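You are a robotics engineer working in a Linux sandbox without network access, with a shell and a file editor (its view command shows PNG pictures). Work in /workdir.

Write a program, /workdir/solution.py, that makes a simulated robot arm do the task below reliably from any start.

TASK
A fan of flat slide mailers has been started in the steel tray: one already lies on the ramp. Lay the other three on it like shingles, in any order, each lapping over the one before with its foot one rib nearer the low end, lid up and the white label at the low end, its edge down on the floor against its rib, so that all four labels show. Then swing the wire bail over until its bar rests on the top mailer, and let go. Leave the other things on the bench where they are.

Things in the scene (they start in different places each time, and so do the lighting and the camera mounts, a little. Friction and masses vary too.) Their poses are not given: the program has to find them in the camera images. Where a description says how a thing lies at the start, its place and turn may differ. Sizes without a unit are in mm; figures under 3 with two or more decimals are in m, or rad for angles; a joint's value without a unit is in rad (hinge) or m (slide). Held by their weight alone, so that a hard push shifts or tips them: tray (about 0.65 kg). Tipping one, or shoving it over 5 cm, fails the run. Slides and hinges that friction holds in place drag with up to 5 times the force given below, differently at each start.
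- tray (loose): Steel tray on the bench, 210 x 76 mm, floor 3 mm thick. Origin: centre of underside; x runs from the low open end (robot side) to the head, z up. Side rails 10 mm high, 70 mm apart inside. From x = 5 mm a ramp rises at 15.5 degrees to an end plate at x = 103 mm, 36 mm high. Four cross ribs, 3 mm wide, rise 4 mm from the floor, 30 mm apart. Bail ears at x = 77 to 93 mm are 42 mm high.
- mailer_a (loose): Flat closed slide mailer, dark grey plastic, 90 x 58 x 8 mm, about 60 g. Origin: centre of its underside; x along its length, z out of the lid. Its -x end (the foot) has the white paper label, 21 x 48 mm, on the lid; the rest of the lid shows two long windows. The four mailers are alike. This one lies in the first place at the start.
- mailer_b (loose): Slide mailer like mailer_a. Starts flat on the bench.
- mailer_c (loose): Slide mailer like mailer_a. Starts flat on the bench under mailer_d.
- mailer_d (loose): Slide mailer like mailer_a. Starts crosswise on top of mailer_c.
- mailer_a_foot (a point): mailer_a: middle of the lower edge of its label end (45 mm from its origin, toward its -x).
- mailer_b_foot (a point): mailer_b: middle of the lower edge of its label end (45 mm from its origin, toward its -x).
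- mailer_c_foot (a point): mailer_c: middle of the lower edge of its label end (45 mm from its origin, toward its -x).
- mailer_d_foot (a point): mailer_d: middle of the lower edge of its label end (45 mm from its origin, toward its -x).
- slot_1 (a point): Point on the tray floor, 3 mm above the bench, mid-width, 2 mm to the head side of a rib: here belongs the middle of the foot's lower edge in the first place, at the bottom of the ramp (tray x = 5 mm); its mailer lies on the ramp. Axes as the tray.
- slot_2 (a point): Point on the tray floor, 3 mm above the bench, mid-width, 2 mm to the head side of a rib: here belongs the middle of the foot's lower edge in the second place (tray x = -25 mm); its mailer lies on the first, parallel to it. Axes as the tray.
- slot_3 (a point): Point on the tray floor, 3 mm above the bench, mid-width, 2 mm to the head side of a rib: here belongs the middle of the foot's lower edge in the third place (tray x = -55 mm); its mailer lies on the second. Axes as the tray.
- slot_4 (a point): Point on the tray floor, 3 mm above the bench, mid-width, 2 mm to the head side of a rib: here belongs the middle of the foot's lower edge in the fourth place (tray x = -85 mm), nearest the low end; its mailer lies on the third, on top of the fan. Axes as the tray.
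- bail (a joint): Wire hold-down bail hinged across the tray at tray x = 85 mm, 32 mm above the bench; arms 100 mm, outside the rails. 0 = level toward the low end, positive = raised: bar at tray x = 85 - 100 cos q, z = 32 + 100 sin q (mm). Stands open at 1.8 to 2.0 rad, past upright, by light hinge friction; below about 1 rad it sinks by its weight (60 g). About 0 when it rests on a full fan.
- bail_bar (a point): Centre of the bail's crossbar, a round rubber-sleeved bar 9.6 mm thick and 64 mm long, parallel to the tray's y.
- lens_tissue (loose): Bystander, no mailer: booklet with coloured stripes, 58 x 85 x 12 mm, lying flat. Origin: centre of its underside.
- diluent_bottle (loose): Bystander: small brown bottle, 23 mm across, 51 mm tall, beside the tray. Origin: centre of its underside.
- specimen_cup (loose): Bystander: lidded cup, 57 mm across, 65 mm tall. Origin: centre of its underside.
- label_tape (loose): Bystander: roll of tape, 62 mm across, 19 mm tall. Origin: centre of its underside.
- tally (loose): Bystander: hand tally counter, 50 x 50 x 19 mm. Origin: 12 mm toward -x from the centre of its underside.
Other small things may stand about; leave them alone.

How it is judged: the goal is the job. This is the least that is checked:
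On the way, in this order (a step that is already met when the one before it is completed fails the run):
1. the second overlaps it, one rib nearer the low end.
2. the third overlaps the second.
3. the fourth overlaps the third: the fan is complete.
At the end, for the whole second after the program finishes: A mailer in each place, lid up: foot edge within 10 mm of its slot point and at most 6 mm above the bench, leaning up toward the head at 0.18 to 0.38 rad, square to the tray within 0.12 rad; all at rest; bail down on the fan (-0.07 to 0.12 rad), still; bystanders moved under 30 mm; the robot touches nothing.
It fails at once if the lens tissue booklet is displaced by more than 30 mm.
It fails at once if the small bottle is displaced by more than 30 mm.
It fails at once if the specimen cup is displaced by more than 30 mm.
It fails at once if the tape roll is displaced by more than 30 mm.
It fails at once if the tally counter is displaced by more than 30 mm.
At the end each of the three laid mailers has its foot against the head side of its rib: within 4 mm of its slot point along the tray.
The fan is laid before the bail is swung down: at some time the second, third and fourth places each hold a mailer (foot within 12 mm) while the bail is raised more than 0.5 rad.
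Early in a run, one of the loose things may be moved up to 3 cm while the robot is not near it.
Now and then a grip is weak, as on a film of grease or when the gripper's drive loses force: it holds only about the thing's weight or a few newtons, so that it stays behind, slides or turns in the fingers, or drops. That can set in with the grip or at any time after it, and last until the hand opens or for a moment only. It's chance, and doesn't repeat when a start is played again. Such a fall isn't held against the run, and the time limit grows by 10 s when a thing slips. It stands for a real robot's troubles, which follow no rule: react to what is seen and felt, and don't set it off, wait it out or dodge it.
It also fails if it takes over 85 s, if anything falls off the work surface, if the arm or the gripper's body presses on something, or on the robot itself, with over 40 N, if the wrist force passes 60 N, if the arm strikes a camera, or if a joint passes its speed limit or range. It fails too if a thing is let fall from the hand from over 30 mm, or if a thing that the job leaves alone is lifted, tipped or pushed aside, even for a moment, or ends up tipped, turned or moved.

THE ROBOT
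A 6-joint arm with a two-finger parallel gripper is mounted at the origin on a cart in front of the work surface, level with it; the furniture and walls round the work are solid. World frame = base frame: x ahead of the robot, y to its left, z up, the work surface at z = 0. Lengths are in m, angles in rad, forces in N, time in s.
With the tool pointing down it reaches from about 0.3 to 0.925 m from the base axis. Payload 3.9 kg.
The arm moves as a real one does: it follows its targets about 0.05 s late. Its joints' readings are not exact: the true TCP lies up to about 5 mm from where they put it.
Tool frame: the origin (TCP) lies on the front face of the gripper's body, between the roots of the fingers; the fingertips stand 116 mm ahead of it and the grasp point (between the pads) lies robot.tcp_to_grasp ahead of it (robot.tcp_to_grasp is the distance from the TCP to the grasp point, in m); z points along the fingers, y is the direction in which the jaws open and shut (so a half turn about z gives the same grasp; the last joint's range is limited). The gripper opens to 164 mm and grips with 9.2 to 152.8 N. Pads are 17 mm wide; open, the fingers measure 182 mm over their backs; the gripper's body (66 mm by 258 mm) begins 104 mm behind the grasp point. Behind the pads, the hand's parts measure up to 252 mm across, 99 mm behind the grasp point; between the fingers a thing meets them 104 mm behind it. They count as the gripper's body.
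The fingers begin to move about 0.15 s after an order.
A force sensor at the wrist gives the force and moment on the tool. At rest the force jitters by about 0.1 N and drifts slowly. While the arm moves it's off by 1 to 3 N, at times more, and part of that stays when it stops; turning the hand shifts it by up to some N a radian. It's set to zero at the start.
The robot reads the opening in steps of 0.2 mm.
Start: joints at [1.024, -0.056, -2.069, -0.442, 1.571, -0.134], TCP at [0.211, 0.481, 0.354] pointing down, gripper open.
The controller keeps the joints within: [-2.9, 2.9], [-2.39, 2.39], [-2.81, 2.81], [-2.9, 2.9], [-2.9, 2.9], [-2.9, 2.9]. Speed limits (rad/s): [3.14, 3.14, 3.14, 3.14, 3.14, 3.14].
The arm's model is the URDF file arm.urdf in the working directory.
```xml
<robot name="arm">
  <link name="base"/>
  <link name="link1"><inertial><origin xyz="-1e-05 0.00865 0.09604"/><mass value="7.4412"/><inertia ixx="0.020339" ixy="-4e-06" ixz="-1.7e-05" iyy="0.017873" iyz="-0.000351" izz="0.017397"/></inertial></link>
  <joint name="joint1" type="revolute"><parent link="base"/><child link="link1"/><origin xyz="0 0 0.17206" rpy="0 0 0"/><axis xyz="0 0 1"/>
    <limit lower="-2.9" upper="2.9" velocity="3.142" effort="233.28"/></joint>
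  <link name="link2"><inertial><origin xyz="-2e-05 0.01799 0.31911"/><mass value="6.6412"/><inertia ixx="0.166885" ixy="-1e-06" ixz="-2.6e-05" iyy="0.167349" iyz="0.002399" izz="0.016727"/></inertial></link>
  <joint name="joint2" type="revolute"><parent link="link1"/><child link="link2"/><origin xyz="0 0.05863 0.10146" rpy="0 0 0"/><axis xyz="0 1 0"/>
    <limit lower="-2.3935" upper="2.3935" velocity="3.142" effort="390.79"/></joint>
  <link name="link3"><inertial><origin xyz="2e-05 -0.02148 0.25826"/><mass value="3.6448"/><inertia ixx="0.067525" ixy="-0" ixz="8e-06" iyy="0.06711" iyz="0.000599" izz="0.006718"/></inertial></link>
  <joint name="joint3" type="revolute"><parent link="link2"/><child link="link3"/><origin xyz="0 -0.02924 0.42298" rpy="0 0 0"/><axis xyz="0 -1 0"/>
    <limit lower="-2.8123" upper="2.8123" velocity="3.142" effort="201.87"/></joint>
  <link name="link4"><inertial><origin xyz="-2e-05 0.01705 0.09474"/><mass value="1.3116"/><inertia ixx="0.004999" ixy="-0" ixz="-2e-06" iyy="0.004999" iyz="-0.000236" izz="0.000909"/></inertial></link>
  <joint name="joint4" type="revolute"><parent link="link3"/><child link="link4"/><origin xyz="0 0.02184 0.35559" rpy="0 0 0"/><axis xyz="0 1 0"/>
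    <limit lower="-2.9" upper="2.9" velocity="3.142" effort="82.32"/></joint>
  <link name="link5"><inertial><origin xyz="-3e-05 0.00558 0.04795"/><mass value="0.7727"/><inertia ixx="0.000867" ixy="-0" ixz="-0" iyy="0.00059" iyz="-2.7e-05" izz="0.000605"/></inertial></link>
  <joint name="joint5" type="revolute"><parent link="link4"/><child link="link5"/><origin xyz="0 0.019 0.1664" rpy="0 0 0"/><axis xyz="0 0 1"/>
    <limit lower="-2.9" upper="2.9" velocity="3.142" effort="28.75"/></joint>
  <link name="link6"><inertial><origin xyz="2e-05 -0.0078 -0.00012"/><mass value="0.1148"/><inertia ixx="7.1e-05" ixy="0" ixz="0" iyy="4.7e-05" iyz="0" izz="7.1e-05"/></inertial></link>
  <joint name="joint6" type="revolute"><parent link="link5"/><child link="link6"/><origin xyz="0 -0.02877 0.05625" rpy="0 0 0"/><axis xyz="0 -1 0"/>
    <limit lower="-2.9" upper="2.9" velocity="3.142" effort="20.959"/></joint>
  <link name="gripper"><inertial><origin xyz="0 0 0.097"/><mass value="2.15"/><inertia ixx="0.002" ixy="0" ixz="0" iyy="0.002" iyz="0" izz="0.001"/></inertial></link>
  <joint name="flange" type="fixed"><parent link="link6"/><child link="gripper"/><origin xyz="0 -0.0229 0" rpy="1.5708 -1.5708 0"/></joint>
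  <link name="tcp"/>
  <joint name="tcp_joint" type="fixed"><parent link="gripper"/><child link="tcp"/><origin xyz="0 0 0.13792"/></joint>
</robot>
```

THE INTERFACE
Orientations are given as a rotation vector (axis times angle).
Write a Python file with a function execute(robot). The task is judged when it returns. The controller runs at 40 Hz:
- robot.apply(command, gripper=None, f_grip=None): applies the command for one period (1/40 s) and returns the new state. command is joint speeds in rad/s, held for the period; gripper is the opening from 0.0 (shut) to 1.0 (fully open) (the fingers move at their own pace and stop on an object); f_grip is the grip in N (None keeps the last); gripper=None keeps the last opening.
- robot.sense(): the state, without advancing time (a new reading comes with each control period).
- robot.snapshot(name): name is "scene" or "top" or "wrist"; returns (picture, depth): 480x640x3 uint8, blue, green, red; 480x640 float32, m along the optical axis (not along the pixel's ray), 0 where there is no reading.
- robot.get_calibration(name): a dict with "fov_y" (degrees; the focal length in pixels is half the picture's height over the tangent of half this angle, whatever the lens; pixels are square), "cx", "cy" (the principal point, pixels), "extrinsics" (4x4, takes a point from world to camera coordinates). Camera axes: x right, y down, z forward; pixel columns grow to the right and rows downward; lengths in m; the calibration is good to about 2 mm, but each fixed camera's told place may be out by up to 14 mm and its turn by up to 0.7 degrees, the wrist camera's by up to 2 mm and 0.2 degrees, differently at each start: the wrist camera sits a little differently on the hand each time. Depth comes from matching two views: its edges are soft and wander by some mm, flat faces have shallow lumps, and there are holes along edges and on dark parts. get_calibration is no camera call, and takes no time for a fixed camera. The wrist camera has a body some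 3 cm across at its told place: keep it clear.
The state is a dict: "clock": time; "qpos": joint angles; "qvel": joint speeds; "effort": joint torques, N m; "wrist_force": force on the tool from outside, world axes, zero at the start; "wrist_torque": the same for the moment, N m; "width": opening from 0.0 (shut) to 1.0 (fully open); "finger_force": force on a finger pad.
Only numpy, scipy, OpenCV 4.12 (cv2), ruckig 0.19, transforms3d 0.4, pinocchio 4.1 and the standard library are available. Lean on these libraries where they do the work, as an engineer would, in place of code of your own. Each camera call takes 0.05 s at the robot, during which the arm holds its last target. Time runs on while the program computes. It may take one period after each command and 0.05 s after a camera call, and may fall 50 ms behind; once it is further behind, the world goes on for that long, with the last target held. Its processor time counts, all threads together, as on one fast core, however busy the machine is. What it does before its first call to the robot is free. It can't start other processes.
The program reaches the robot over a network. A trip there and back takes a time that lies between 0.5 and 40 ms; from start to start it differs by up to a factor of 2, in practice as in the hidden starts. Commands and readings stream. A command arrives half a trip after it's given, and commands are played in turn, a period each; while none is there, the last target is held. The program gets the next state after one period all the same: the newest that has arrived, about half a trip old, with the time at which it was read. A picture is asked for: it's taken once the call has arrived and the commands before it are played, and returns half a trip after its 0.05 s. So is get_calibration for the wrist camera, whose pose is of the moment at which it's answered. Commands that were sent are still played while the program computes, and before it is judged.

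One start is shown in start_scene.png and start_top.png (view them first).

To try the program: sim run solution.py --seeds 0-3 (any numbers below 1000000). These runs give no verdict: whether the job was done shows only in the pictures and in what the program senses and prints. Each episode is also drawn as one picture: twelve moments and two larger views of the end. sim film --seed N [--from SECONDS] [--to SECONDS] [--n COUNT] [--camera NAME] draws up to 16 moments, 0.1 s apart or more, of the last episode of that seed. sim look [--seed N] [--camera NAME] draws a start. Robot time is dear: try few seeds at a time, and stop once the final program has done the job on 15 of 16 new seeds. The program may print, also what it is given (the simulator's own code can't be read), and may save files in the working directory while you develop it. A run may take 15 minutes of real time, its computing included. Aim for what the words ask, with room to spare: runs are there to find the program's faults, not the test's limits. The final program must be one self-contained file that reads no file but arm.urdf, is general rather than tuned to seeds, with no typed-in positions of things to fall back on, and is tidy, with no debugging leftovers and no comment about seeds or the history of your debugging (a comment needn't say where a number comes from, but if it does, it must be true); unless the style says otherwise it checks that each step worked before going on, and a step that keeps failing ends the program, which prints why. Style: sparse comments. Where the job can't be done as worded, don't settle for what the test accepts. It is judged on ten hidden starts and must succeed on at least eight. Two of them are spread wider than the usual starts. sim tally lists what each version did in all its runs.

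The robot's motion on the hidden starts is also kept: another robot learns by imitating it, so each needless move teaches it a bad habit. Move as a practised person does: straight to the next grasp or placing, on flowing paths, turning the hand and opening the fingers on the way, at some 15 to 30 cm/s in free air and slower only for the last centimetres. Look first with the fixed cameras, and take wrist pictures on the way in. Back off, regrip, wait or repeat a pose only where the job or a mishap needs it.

View /workdir/start_scene.png

View /workdir/start_top.png

```bash
cd /workdir; ls -la; sim --help; nproc; python3 -V
```

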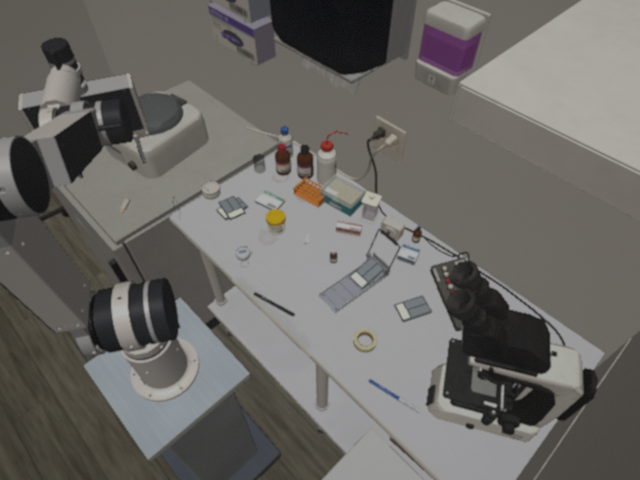

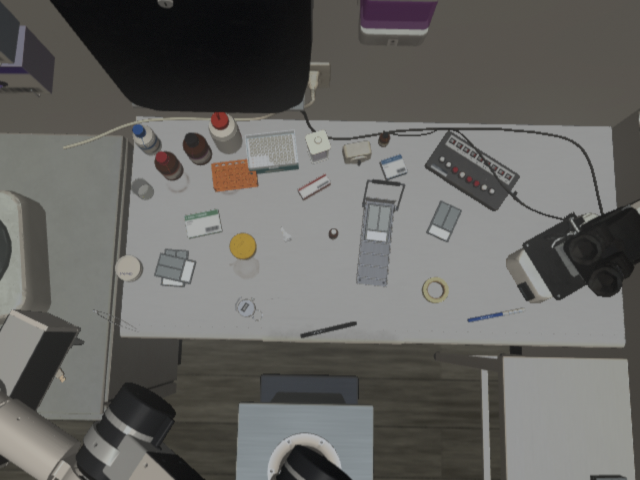

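```text
total 712
drwxr-xr-x  3 agent agent   4096 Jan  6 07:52 .
drwxr-xr-x 23 root  root    4096 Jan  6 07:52 ..
-rw-r--r--  1 agent agent   3058 Jan  1  1970 arm.urdf
drwxr-xr-x  2 agent agent   4096 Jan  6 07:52 pics
-rw-r--r--  1 agent agent 389465 Jan  1  1970 start_scene.png
-rw-r--r--  1 agent agent 317749 Jan  1  1970 start_top.png
usage: sim [-h] {run,look,film,tally} ...

positional arguments:
  {run,look,film,tally}

options:
  -h, --help            show this help message and exit
4
Python 3.13.15
```

```bash
cd /workdir; sim run --help; sim look --help; sim film --help; sim tally --help; ls pics; python3 -c "import matplotlib" ; python3 -c "
import cv2
i=cv2.imread('start_top.png');cv2.imwrite('/tmp/a.png',cv2.resize(i[100:360,110:530],None,fx=3.5,fy=3.5,interpolation=cv2.INTER_CUBIC))"
```

View /tmp/a.png

```text
usage: sim run [-h] [--seeds SEEDS] [--film] program

positional arguments:
  program

options:
  -h, --help     show this help message and exit
  --seeds SEEDS
  --film
usage: sim look [-h] [--seed SEED] [--camera CAMERA]

options:
  -h, --help       show this help message and exit
  --seed SEED
  --camera CAMERA
usage: sim film [-h] [--seed SEED] [--from START] [--to STOP] [--n N]
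                [--camera CAMERA]

options:
  -h, --help       show this help message and exit
  --seed SEED
  --from START
  --to STOP
  --n N
  --camera CAMERA
usage: sim tally [-h] [program]

positional arguments:
  program

options:
  -h, --help  show this help message and exit
Traceback (most recent call last):
  File "<string>", line 1, in <module>
    import matplotlib
ModuleNotFoundError: No module named 'matplotlib'
```

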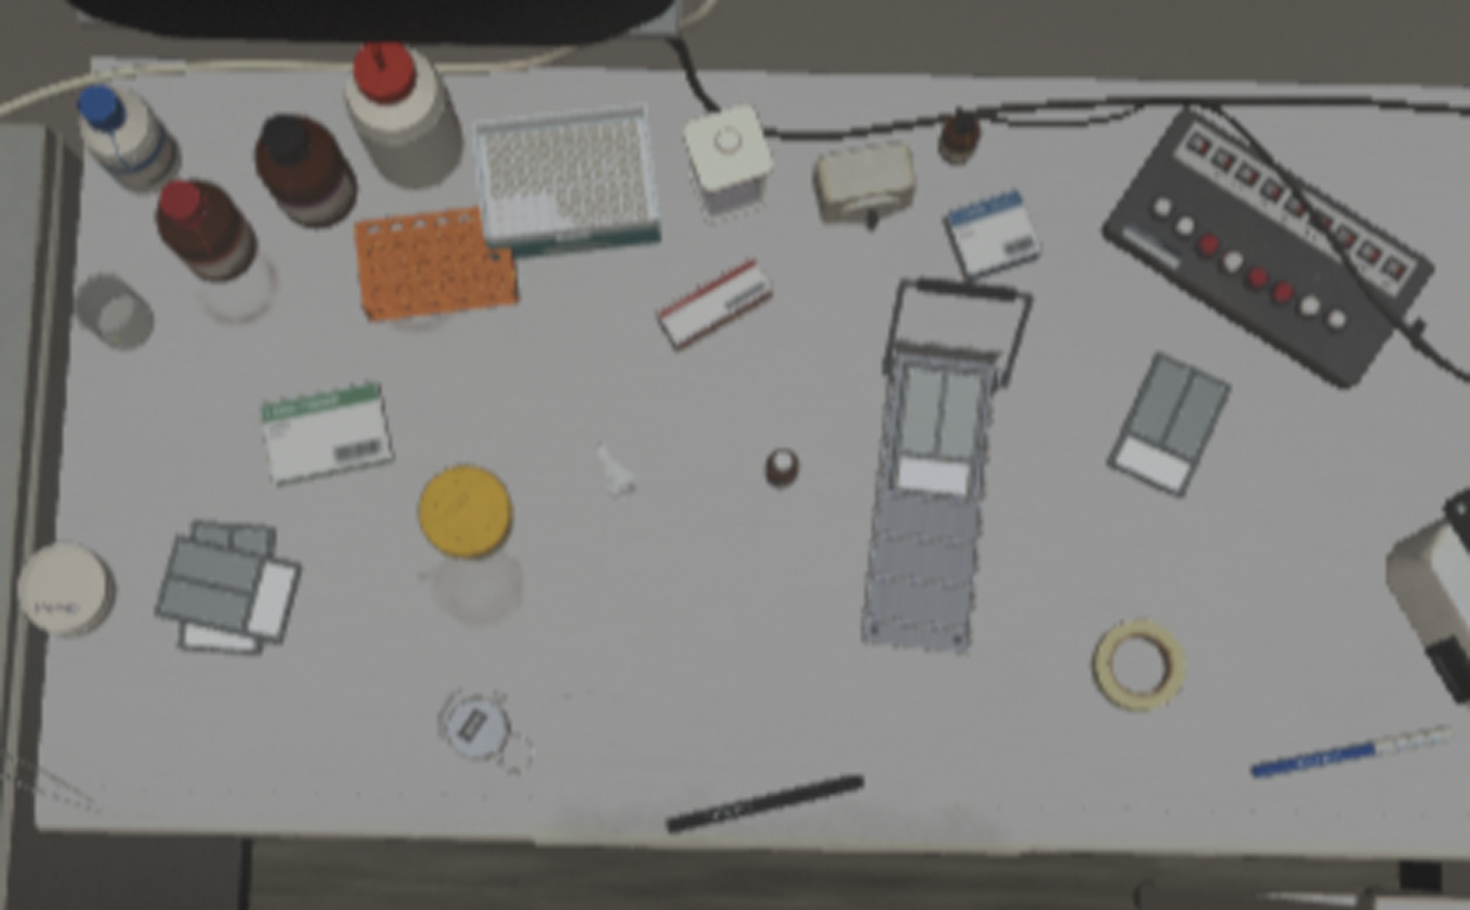

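```bash
cd /workdir; for s in 1 2 3 4 5 6; do sim look --seed $s --camera top; done; sim look --seed 1 --camera wrist; ls pics
```

```text
picture: /workdir/pics/look_1.png
picture: /workdir/pics/look_2.png
picture: /workdir/pics/look_3.png
picture: /workdir/pics/look_4.png
picture: /workdir/pics/look_5.png
picture: /workdir/pics/look_6.png
picture: /workdir/pics/look_7.png
look_1.png
look_2.png
look_3.png
look_4.png
look_5.png
look_6.png
look_7.png
```

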